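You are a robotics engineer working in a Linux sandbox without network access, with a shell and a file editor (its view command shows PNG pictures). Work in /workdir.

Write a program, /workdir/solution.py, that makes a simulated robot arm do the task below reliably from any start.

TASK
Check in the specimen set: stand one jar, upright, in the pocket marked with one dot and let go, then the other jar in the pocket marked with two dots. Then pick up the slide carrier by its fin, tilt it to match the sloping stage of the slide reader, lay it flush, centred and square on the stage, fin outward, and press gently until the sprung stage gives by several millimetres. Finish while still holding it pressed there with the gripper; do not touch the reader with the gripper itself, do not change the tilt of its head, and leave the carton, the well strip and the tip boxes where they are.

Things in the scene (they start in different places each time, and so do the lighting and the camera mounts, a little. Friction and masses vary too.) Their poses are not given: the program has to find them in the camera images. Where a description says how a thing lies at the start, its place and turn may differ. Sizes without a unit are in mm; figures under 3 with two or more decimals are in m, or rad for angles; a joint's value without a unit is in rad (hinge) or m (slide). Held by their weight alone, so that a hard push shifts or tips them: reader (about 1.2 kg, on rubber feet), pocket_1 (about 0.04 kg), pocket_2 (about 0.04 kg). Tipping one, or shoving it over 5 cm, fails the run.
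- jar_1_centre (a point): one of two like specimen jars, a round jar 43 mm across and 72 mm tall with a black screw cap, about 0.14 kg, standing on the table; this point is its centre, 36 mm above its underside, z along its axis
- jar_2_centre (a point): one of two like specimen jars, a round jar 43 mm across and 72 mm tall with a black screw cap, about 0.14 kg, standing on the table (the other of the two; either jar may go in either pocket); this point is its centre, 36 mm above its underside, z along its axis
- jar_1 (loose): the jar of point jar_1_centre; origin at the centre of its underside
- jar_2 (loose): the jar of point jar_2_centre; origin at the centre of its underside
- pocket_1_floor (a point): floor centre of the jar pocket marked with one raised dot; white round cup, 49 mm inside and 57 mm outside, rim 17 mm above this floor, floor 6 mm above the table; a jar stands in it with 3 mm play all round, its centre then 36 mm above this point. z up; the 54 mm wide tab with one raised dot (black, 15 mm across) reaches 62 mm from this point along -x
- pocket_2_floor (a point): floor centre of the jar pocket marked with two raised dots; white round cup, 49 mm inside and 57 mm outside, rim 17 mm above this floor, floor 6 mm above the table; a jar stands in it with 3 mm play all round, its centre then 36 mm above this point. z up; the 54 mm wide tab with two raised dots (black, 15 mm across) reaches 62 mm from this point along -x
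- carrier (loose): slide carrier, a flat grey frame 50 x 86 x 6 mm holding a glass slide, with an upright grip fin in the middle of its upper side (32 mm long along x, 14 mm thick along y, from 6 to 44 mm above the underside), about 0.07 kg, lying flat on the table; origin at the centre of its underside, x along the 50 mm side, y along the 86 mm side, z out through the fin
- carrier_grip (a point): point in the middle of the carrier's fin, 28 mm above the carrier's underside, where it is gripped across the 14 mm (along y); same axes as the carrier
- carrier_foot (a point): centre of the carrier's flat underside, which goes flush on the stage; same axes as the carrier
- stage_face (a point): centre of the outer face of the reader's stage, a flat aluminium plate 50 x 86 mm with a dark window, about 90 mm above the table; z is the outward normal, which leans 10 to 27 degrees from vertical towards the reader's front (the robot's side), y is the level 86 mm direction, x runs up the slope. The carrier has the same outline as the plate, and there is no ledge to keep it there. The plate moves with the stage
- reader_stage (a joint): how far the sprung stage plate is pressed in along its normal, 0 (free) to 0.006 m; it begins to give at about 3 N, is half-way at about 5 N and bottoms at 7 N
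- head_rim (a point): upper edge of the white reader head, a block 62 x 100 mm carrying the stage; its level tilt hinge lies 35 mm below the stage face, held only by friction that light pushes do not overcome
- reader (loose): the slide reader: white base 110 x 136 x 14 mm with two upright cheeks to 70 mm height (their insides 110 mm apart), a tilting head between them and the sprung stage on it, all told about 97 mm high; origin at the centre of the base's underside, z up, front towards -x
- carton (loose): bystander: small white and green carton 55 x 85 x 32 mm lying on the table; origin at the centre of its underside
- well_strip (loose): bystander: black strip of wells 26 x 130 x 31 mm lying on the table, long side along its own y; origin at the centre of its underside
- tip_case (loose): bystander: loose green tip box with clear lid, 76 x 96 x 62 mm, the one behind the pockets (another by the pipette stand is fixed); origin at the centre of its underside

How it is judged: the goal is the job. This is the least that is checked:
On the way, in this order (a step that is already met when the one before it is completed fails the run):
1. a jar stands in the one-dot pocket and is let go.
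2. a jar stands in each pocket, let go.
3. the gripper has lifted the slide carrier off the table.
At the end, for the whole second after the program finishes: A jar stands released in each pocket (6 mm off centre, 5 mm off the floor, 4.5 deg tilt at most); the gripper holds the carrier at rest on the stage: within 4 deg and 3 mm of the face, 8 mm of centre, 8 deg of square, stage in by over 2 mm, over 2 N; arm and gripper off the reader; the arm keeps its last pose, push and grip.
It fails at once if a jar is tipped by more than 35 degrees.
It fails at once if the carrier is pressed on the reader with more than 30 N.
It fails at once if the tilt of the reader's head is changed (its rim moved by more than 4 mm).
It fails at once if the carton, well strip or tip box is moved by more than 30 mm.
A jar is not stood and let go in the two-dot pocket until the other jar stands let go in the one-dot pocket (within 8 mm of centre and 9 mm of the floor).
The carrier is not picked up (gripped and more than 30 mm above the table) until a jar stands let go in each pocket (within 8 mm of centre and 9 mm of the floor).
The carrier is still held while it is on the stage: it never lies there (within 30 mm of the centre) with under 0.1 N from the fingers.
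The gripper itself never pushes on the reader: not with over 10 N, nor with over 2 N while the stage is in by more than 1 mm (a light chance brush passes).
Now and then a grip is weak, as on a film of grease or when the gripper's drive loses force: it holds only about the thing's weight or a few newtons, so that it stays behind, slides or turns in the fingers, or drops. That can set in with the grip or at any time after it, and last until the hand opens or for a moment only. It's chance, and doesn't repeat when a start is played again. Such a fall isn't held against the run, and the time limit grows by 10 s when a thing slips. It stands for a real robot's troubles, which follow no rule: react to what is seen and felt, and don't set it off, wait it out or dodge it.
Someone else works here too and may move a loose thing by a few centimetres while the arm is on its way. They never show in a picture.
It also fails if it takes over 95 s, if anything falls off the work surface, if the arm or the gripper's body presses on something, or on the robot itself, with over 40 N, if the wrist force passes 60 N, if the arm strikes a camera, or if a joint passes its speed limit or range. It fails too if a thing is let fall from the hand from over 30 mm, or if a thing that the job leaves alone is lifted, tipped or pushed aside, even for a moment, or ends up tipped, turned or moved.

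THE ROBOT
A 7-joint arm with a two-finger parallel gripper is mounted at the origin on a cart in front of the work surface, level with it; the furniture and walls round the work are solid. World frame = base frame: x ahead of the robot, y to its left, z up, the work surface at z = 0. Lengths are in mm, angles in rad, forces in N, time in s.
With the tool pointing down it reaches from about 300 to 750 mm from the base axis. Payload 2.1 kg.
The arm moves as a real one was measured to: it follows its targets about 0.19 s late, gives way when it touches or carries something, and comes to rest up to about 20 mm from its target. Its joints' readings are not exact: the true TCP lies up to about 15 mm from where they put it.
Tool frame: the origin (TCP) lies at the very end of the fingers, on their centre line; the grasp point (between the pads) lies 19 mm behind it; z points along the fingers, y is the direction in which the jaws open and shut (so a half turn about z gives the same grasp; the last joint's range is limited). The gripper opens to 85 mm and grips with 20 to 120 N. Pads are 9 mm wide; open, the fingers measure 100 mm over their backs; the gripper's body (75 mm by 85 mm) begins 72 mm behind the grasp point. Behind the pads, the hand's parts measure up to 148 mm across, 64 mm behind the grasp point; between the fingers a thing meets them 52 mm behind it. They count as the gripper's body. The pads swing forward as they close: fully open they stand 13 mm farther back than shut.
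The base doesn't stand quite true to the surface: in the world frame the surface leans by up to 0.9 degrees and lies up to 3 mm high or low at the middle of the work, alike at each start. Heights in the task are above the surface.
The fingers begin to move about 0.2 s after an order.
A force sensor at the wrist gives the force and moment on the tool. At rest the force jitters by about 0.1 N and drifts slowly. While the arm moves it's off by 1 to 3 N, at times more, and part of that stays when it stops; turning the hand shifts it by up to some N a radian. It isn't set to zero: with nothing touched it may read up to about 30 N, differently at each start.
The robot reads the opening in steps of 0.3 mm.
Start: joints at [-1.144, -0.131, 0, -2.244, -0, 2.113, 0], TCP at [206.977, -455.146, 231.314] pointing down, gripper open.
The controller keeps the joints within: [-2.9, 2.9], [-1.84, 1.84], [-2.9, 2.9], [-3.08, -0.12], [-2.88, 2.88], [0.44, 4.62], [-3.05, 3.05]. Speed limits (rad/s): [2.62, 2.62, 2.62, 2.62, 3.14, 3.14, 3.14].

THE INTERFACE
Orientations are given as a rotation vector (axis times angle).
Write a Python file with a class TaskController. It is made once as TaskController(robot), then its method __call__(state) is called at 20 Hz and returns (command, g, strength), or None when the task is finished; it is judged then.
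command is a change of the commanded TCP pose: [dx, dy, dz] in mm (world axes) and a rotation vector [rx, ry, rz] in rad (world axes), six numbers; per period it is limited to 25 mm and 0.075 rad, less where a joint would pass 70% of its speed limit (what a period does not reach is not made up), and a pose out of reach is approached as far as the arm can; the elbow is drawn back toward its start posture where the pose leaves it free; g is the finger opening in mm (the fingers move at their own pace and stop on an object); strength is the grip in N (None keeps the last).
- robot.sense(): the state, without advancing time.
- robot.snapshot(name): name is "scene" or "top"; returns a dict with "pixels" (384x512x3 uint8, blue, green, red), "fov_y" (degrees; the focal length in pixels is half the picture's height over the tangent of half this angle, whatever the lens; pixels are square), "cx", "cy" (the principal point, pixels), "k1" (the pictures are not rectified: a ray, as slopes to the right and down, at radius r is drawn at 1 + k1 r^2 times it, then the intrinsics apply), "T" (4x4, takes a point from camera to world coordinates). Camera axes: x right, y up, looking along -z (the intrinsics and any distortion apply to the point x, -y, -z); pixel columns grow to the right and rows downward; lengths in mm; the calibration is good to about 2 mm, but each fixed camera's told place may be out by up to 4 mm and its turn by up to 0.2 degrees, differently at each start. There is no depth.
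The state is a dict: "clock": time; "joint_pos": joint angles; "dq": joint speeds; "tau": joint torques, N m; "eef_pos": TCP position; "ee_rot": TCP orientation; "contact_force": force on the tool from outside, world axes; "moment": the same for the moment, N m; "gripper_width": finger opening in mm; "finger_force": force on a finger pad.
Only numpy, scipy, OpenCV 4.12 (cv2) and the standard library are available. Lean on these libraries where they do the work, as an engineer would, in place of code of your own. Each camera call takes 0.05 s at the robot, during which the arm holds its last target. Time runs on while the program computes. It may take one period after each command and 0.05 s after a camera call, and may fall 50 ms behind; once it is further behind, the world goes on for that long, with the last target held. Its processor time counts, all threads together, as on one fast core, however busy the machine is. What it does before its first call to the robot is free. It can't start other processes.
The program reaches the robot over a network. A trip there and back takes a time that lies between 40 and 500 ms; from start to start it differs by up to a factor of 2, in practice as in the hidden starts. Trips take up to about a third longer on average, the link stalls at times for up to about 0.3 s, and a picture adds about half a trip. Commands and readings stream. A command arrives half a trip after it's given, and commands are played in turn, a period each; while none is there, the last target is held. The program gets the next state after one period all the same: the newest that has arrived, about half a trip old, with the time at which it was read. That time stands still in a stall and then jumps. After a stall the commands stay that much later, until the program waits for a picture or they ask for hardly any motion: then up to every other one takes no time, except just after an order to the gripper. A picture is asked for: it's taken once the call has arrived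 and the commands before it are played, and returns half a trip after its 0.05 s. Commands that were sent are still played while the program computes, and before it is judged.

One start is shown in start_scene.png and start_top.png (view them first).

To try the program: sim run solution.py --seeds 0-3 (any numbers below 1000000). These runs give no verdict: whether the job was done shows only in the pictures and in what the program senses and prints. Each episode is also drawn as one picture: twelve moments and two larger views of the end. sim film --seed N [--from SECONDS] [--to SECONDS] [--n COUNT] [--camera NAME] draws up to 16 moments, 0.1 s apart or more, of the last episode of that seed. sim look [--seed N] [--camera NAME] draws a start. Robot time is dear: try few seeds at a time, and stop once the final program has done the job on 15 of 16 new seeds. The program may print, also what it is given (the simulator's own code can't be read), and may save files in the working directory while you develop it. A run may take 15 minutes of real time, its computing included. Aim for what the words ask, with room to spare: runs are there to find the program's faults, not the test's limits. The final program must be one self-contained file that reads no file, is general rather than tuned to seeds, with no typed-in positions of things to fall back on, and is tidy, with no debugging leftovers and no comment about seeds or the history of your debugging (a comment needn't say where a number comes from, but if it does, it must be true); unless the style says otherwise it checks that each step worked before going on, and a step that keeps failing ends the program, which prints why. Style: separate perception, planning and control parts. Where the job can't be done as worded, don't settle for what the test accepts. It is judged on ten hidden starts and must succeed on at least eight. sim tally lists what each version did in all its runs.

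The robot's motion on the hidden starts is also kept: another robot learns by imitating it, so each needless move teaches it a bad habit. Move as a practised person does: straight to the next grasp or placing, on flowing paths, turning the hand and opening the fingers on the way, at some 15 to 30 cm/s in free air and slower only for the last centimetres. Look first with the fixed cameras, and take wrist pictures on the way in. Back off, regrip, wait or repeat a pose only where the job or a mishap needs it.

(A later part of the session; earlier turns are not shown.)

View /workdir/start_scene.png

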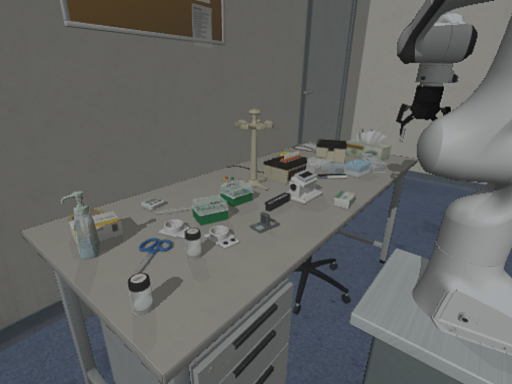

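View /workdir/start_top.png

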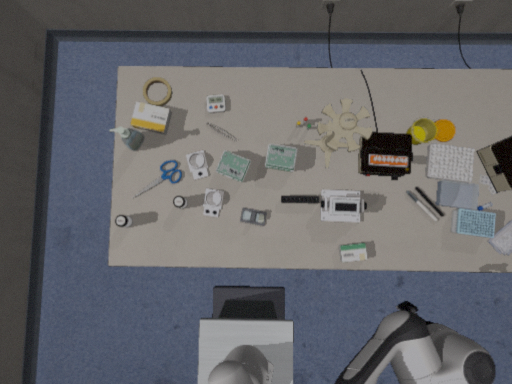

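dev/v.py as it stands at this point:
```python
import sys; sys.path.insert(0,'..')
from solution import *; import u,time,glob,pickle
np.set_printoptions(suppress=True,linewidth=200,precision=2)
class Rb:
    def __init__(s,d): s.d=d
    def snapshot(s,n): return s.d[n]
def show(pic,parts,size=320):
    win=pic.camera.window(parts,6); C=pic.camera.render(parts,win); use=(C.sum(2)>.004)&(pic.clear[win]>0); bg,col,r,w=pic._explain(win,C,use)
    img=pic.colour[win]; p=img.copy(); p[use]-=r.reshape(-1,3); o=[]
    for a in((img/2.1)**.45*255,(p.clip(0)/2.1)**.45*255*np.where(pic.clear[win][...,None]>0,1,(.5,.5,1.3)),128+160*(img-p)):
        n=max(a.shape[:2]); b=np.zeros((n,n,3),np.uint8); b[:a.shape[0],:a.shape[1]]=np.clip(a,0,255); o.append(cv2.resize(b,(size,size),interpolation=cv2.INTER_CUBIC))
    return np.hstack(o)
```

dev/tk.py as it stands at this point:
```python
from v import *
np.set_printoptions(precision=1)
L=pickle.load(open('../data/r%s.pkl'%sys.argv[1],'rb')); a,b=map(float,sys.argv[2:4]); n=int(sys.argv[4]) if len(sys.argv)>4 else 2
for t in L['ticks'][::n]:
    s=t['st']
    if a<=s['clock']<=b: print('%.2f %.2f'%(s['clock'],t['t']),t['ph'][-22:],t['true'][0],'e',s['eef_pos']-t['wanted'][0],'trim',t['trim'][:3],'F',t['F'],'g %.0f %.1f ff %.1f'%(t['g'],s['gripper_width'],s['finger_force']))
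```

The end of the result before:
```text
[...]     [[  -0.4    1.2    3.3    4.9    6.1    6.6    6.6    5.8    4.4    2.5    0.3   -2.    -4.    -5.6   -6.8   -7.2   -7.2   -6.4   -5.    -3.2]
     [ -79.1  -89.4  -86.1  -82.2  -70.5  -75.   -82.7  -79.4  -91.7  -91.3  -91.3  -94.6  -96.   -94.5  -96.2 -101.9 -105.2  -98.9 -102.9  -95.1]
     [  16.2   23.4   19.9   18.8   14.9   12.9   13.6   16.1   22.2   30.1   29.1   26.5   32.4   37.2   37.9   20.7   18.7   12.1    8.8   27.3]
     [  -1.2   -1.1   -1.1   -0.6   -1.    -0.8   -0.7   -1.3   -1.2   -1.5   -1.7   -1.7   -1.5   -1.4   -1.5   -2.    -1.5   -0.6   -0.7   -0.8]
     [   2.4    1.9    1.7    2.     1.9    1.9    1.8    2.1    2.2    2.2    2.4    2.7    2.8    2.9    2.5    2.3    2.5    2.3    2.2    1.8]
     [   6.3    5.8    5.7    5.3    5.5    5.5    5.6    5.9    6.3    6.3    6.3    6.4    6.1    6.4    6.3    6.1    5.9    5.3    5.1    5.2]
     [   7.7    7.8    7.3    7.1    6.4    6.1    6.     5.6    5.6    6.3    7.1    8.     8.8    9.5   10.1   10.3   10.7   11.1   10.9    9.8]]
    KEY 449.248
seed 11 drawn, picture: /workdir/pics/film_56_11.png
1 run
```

```bash
cd /workdir/dev; export OMP_NUM_THREADS=1 OPENBLAS_NUM_THREADS=1; cat >> v.py <<'E'
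class Replay:
    def __init__(s,i): s.L=pickle.load(open('../data/r%s.pkl'%i,'rb')); s.k=-1
    def snapshot(s,n):
        s.k+=1; assert s.L['shots'][s.k]['name']==n; return s.L['shots'][s.k]['shot']
    def sense(s): return s.L['shots'][s.k]['st']
E
cat > t5.py <<'E'
from v import *
R=Replay(11); P=Perception(R); P.survey(); ims=[]
for k in range(2,8):
    P.look(); w=round(R.sense()['gripper_width'],1)
    if k>4:
        m=placed(hand_model(w),P.hand); ims.append(show(P.scene,m,400)); print(P.scene.best_shift(m,HAND_SHADES,12),P.scene.best_shift(m,HAND_SHADES,0))
ims.append(np.hstack([u.crop(R.L['shots'][k]['shot']['pixels'],*P.scene.camera.project(P.hand.p),35,600,2) for k in(1,7)]))
cv2.imwrite('/tmp/a.png',np.vstack(ims))
E
python3 t5.py
```

View /tmp/a.png

```text
(0.8441132307052612, array([0, 0])) (0.8441132307052612, array([0, 0]))
(0.7910014390945435, array([0, 0])) (0.7910014390945435, array([0, 0]))
(0.7243615984916687, array([0, 0])) (0.7243615984916687, array([0, 0]))
```

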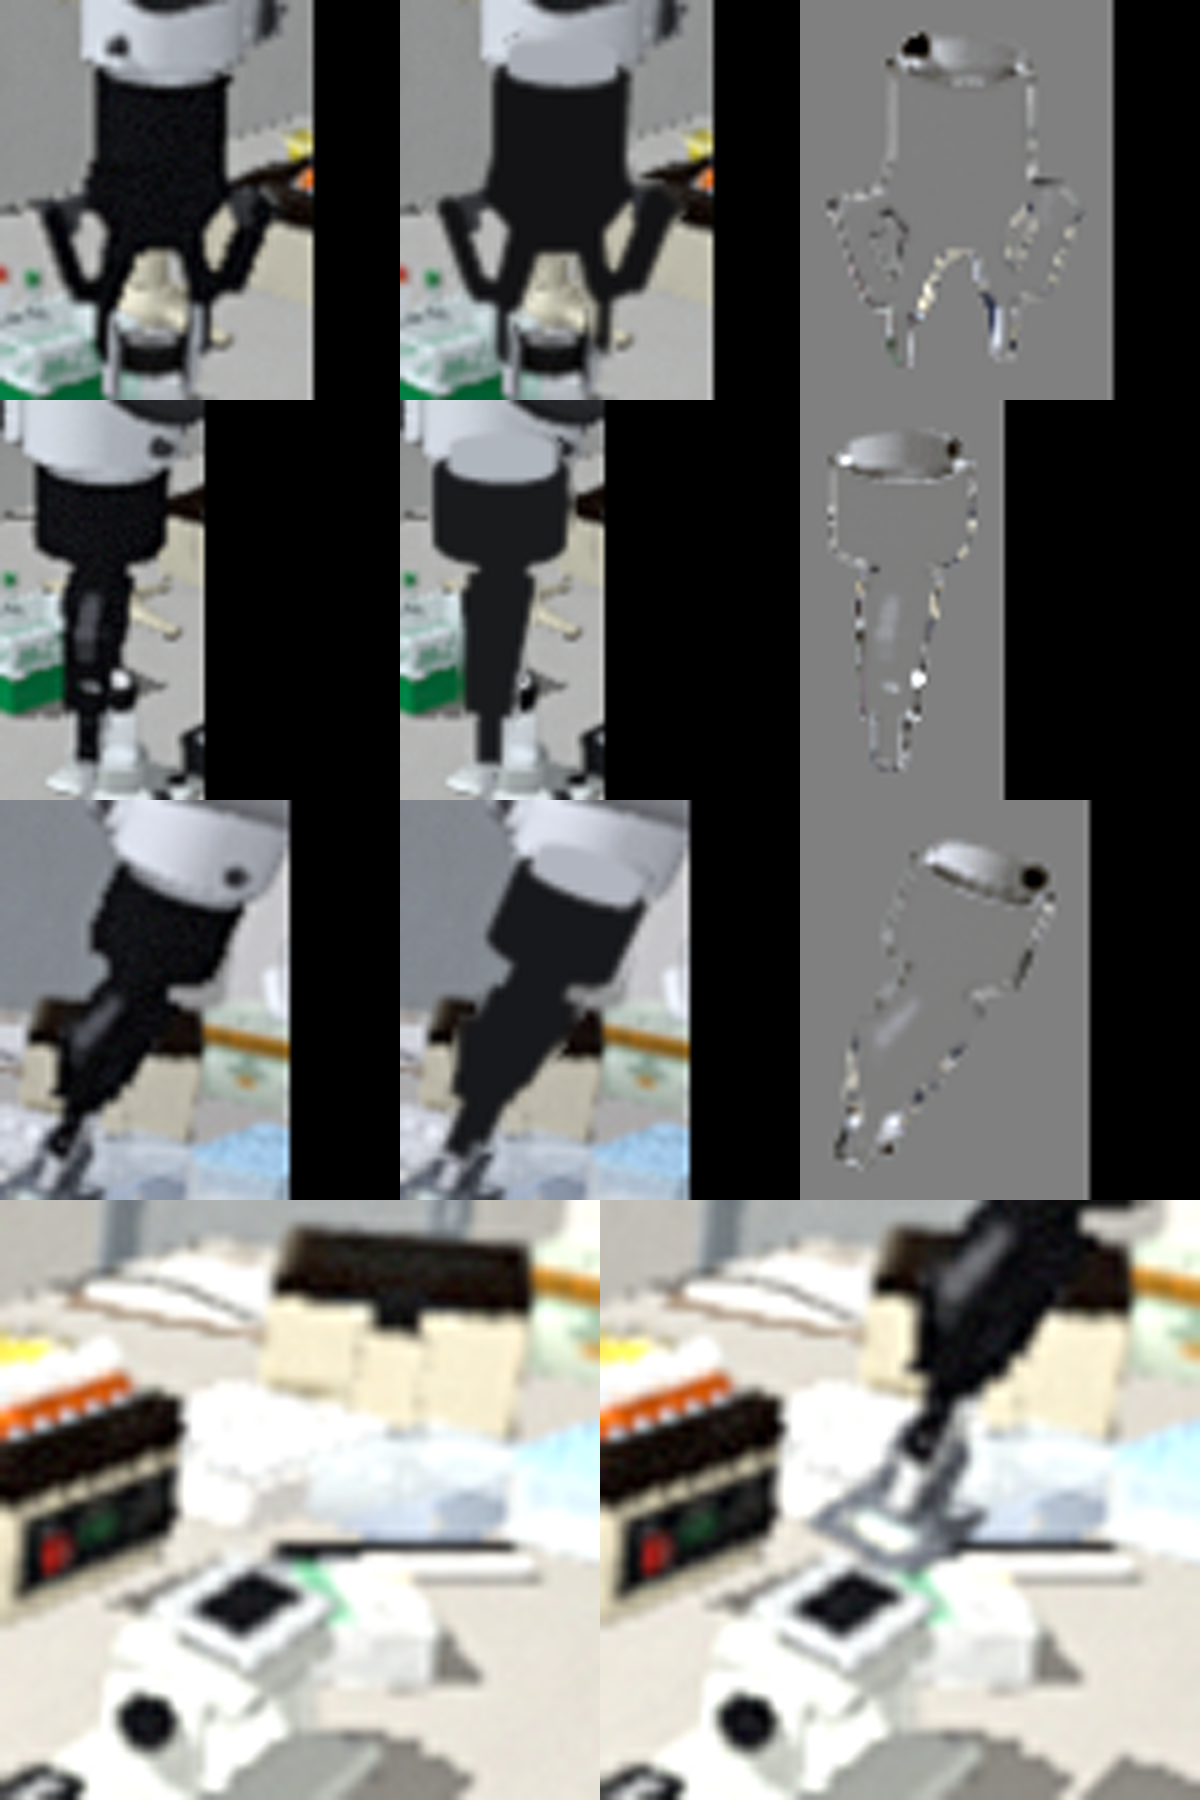

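```bash
cd /workdir/dev; cat > t6.py <<'E'
from v import *
for f in sys.argv[1:]:
    L=pickle.load(open('../data/%s.pkl'%f,'rb'))
    S=[(s['st']['clock'],s['shot']) for s in L['shots'] if s['name']=='scene'] if isinstance(L,dict) else [(p['state']['clock'],p['scene']) for p in L[1]]
    g=lambda s:cv2.cvtColor(s['pixels'],cv2.COLOR_BGR2GRAY); p=cv2.goodFeaturesToTrack(g(S[0][1]),200,.02,8)
    print(f,[(round(t),np.median(cv2.calcOpticalFlowPyrLK(g(S[0][1]),g(s),p,None)[0]-p,axis=0)[0].round(1).tolist().__repr__()[:0]+str(np.median(cv2.calcOpticalFlowPyrLK(g(S[0][1]),g(s),p,None)[0]-p,axis=0)[0]),float(np.abs(s['T']-S[0][1]['T']).max())) for t,s in S[1:]])
E
python3 t6.py r11 r0 r1 r2 r3 probe_469.470
```

```text
r11 [(5, '[-0.01  0.  ]', 0.0), (8, '[ 0.01 -0.02]', 0.0), (12, '[ 0.02 -0.02]', 0.0), (17, '[-0. -0.]', 0.0), (21, '[-0.01  0.  ]', 0.0), (26, '[ 0. -0.]', 0.0)]
r0 [(5, '[-0.03 -0.02]', 0.0), (9, '[0. 0.]', 0.0), (13, '[-0.01 -0.03]', 0.0), (17, '[-0.03 -0.01]', 0.0), (22, '[-0. -0.]', 0.0), (27, '[0. 0.]', 0.0)]
r1 [(5, '[-0.01 -0.08]', 0.0), (10, '[ 0. -0.]', 0.0), (14, '[-0.02 -0.03]', 0.0), (17, '[ 0.01 -0.03]', 0.0), (21, '[-0.01 -0.01]', 0.0), (26, '[ 0.01 -0.  ]', 0.0)]
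r2 [(5, '[ 0.   -0.01]', 0.0), (9, '[-0.    0.01]', 0.0), (13, '[ 0.01 -0.01]', 0.0), (17, '[0. 0.]', 0.0), (21, '[-0. -0.]', 0.0), (25, '[-0.  0.]', 0.0)]
r3 [(5, '[ 0.   -0.01]', 0.0), (9, '[-0.03 -0.01]', 0.0), (12, '[-0.05 -0.02]', 0.0), (17, '[-0.01 -0.  ]', 0.0), (21, '[-0.01 -0.  ]', 0.0), (26, '[-0.  0.]', 0.0)]
probe_469.470 [(4, '[-0. -0.]', 0.0), (7, '[-0.01 -0.  ]', 0.0), (11, '[-0.01 -0.02]', 0.0), (14, '[-0.   -0.06]', 0.0), (17, '[-0.06 -0.01]', 0.0), (19, '[-0.11 -0.01]', 0.0), (22, '[-0.06 -0.02]', 0.0), (24, '[-0.07 -0.03]', 0.0), (25, '[-0.08 -0.02]', 0.0), (27, '[-0.18  0.  ]', 0.0), (31, '[-0.02 -0.01]', 0.0), (34, '[-0.04 -0.02]', 0.0), (37, '[-0.01 -0.  ]', 0.0)]
```

```bash
cd /workdir/dev; export OMP_NUM_THREADS=1 OPENBLAS_NUM_THREADS=1; cat > t5.py <<'E'
from v import *
ou=Registration.update
def upd(s,rows,z,n):
    e=rows@s.cov@rows.T+n; r=ou(s,rows,z,n)
    if len(z)==6: print(r,z[:3],np.degrees(z[3:]),'chi',z@np.linalg.solve(e,z),np.sqrt(np.linalg.eigvalsh(n[:3,:3])))
    return r
Registration.update=upd
R=Replay(11); P=Perception(R); P.survey(); ims=[]
for k in range(2,8):
    P.look(); print(R.sense()['clock'],P.hand.p)
im=R.L['shots'][7]['shot']['pixels']; im=cv2.resize(cv2.convertScaleAbs(im,alpha=1.6),None,fx=8,fy=8,interpolation=cv2.INTER_CUBIC)
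for _,c in placed(hand_model(12.6),P.hand)+placed(CARRIER.parts[:2],P.hand@Pose(12.2*UP,FLIP)): cv2.polylines(im,[cv2.convexHull(np.int32((P.scene.camera.project(c)+.5)*8))],True,(0,0,255))
cv2.imwrite('/tmp/a.png',u.crop(im,*(8*P.scene.camera.project(P.hand.p+60*UP)),299,900))
E
python3 t5.py; python3 tk.py 11 24.9 26.6 1
```

View /tmp/a.png

```text
True [-3.43 -1.91 -0.75] [0.2  0.45 0.11] chi 3.910736717263175 [0.32 0.46 0.65]
4.6167 [400.54 153.15  97.74]
True [-0.58  1.41  0.47] [0.27 0.09 0.03] chi 2.6360907846987334 [0.31 0.33 0.77]
8.4583 [605.31 131.77  79.99]
True [-0.74  0.82  0.66] [ 0.01  0.16 -0.17] chi 3.601949864161144 [0.31 0.32 0.56]
12.2167 [552.58 249.92  94.05]
True [0.17 0.21 0.26] [-0.05  0.08 -0.45] chi 1.152986770609937 [0.33 0.37 0.82]
16.675 [553.47 -27.55  79.5 ]
False [-6.02  7.    3.52] [-0.3   0.16  0.04] chi 114.39502874750076 [0.34 0.37 0.86]
True [-6.02  7.    3.52] [-0.3   0.16  0.04] chi 10.904378711965888 [0.34 0.37 0.86]
21.075 [478.8   79.63  71.76]
False [  0.   -13.69  -2.47] [ 0.56 -0.16  0.43] chi 70.81150994135706 [0.42 0.44 1.72]
True [  0.   -13.69  -2.47] [ 0.56 -0.16  0.43] chi 16.707080467566104 [0.42 0.44 1.72]
25.85 [ 462.89 -290.94  138.61]
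24.91 24.92 carrier/approach/carry [ 473.8 -153.5  147.3] e [ 9.9 92.5 -0. ] trim [-0.6  0.1 -1. ] F [ 0.4 -0.4 -5.6] g 0 12.3 ff 50.5
24.96 24.97 carrier/approach/carry [ 472.7 -166.5  147.2] e [ 9.6 91.   0.7] trim [-0.6  0.1 -1. ] F [ 0.6 -0.5 -5.3] g 0 12.3 ff 50.5
25.01 25.02 carrier/approach/carry [ 471.6 -179.5  147.1] e [ 9.1 87.8  1.7] trim [-0.6  0.1 -1. ] F [ 0.1 -0.6 -5.6] g 0 12.3 ff 50.5
25.06 25.07 carrier/approach/carry [ 470.7 -192.6  147.2] e [ 8.6 82.4  3. ] trim [-0.6  0.1 -1. ] F [ 0.6  0.1 -5.8] g 0 12.3 ff 50.5
25.11 25.12 carrier/approach/carry [ 469.8 -205.8  147.3] e [ 7.8 74.6  4.5] trim [-0.6  0.1 -1. ] F [ 1.1  0.1 -6.2] g 0 12.3 ff 50.5
25.15 25.17 carrier/approach/carry [ 469.1 -216.8  147.4] e [ 7.1 66.9  5.8] trim [-0.6  0.1 -1. ] F [ 1.2 -0.6 -6.2] g 0 12.3 ff 50.5
25.21 25.22 carrier/approach/carry [ 468.1 -232.2  147.5] e [ 5.8 53.1  6.9] trim [-0.6  0.1 -1. ] F [ 1.1 -0.5 -5.5] g 0 12.3 ff 50.5
25.26 25.27 carrier/approach/carry [ 467.3 -244.8  147.3] e [ 4.5 41.   7.3] trim [-0.6  0.1 -1. ] F [ 1.1 -0.9 -4.8] g 0 12.3 ff 50.5
25.31 25.32 carrier/approach/carry [ 466.4 -256.4  146.7] e [ 3.1 29.3  6.9] trim [-0.6  0.1 -1. ] F [ 0.8 -1.7 -4.7] g 0 12.3 ff 50.5
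25.36 25.37 carrier/approach/carry [ 465.4 -266.3  145.7] e [ 1.7 19.3  5.9] trim [-0.6  0.1 -1. ] F [-0.2 -1.9 -5.2] g 0 12.3 ff 50.5
25.39 25.42 /check_place/look/wait [ 464.8 -271.6  144.8] e [ 0.8 13.9  4.9] trim [-0.6  0.1 -1. ] F [-0.3 -2.1 -5.4] g 0 12.3 ff 50.5
25.47 25.47 /check_place/look/wait [ 463.6 -279.6  142.5] e [-0.8  5.8  2.5] trim [-0.6  0.1 -1. ] F [ 0.1 -1.7 -5.4] g 0 12.3 ff 50.5
25.51 25.93 ess_carrier/touch_down [ 463.4 -282.7  139.1] e [-1.6  3.6  1.8] trim [-0.5 -0.1 -0.9] F [0.3 0.5 0.1] g 0 12.3 ff 50.5
25.98 25.98 ess_carrier/touch_down [ 463.2 -282.9  139. ] e [-2.   2.4  0.7] trim [-0.4 -0.3 -0.9] F [0.7 1.3 0.4] g 0 12.3 ff 50.5
26.02 26.03 ess_carrier/touch_down [ 463.1 -283.   139. ] e [-2.7  2.3  2.3] trim [-0.3 -0.4 -0.8] F [0.7 1.3 0.3] g 0 12.3 ff 50.5
26.08 26.08 ess_carrier/touch_down [ 463.1 -283.1  138.9] e [-3.5  2.1  4.2] trim [-0.2 -0.6 -0.7] F [0.7 1.3 0.3] g 0 12.3 ff 50.5
26.13 26.13 ess_carrier/touch_down [ 463.1 -283.1  138.9] e [-4.2  2.1  6.1] trim [-0.1 -0.8 -0.7] F [0.7 1.3 0.4] g 0 12.3 ff 50.5
26.18 26.18 ess_carrier/touch_down [ 463.1 -283.1  138.9] e [-4.8  2.1  8. ] trim [ 0.  -1.  -0.7] F [0.6 1.3 0.4] g 0 12.3 ff 50.5
26.23 26.23 ess_carrier/touch_down [ 463.2 -283.2  138.9] e [-5.3  2.  10. ] trim [ 0.1 -1.1 -0.7] F [0.6 1.2 0.5] g 0 12.3 ff 50.5
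26.29 26.29 ess_carrier/touch_down [ 464.4 -283.   138.6] e [-4.7  2.2 11.7] trim [ 0.2 -1.3 -0.7] F [0.7 0.8 0.6] g 0 12.3 ff 50.5
26.33 26.34 ess_carrier/touch_down [ 465.9 -282.5  137.9] e [-3.8  2.6 13.1] trim [ 0.2 -1.5 -0.7] F [1.3 0.8 0.7] g 0 12.3 ff 50.5
26.37 26.39 ess_carrier/touch_down [ 467.2 -282.1  137. ] e [-3.   2.9 14.3] trim [ 0.2 -1.7 -0.7] F [1.2 1.  0.7] g 0 12.3 ff 50.5
26.42 26.44 ess_carrier/touch_down [ 469.2 -281.6  135.2] e [-1.7  3.4 14.5] trim [ 0.2 -1.9 -0.7] F [1.  1.  0.3] g 0 12.3 ff 50.5
26.47 26.49 ess_carrier/touch_down [ 471.1 -281.2  133.3] e [-0.7  3.6 14.6] trim [ 0.1 -2.2 -0.7] F [0.8 1.2 0.6] g 0 12.3 ff 50.5
26.53 26.54 ess_carrier/touch_down [ 473.2 -281.   130.6] e [ 0.2  3.5 13.8] trim [-0.  -2.5 -0.7] F [0.7 1.4 0.6] g 0 12.3 ff 50.5
26.57 26.59 ess_carrier/touch_down [ 474.3 -281.3  129.1] e [ 0.4  3.1 14.1] trim [-0.2 -2.7 -0.7] F [0.5 1.3 0.1] g 0 12.3 ff 50.5
```

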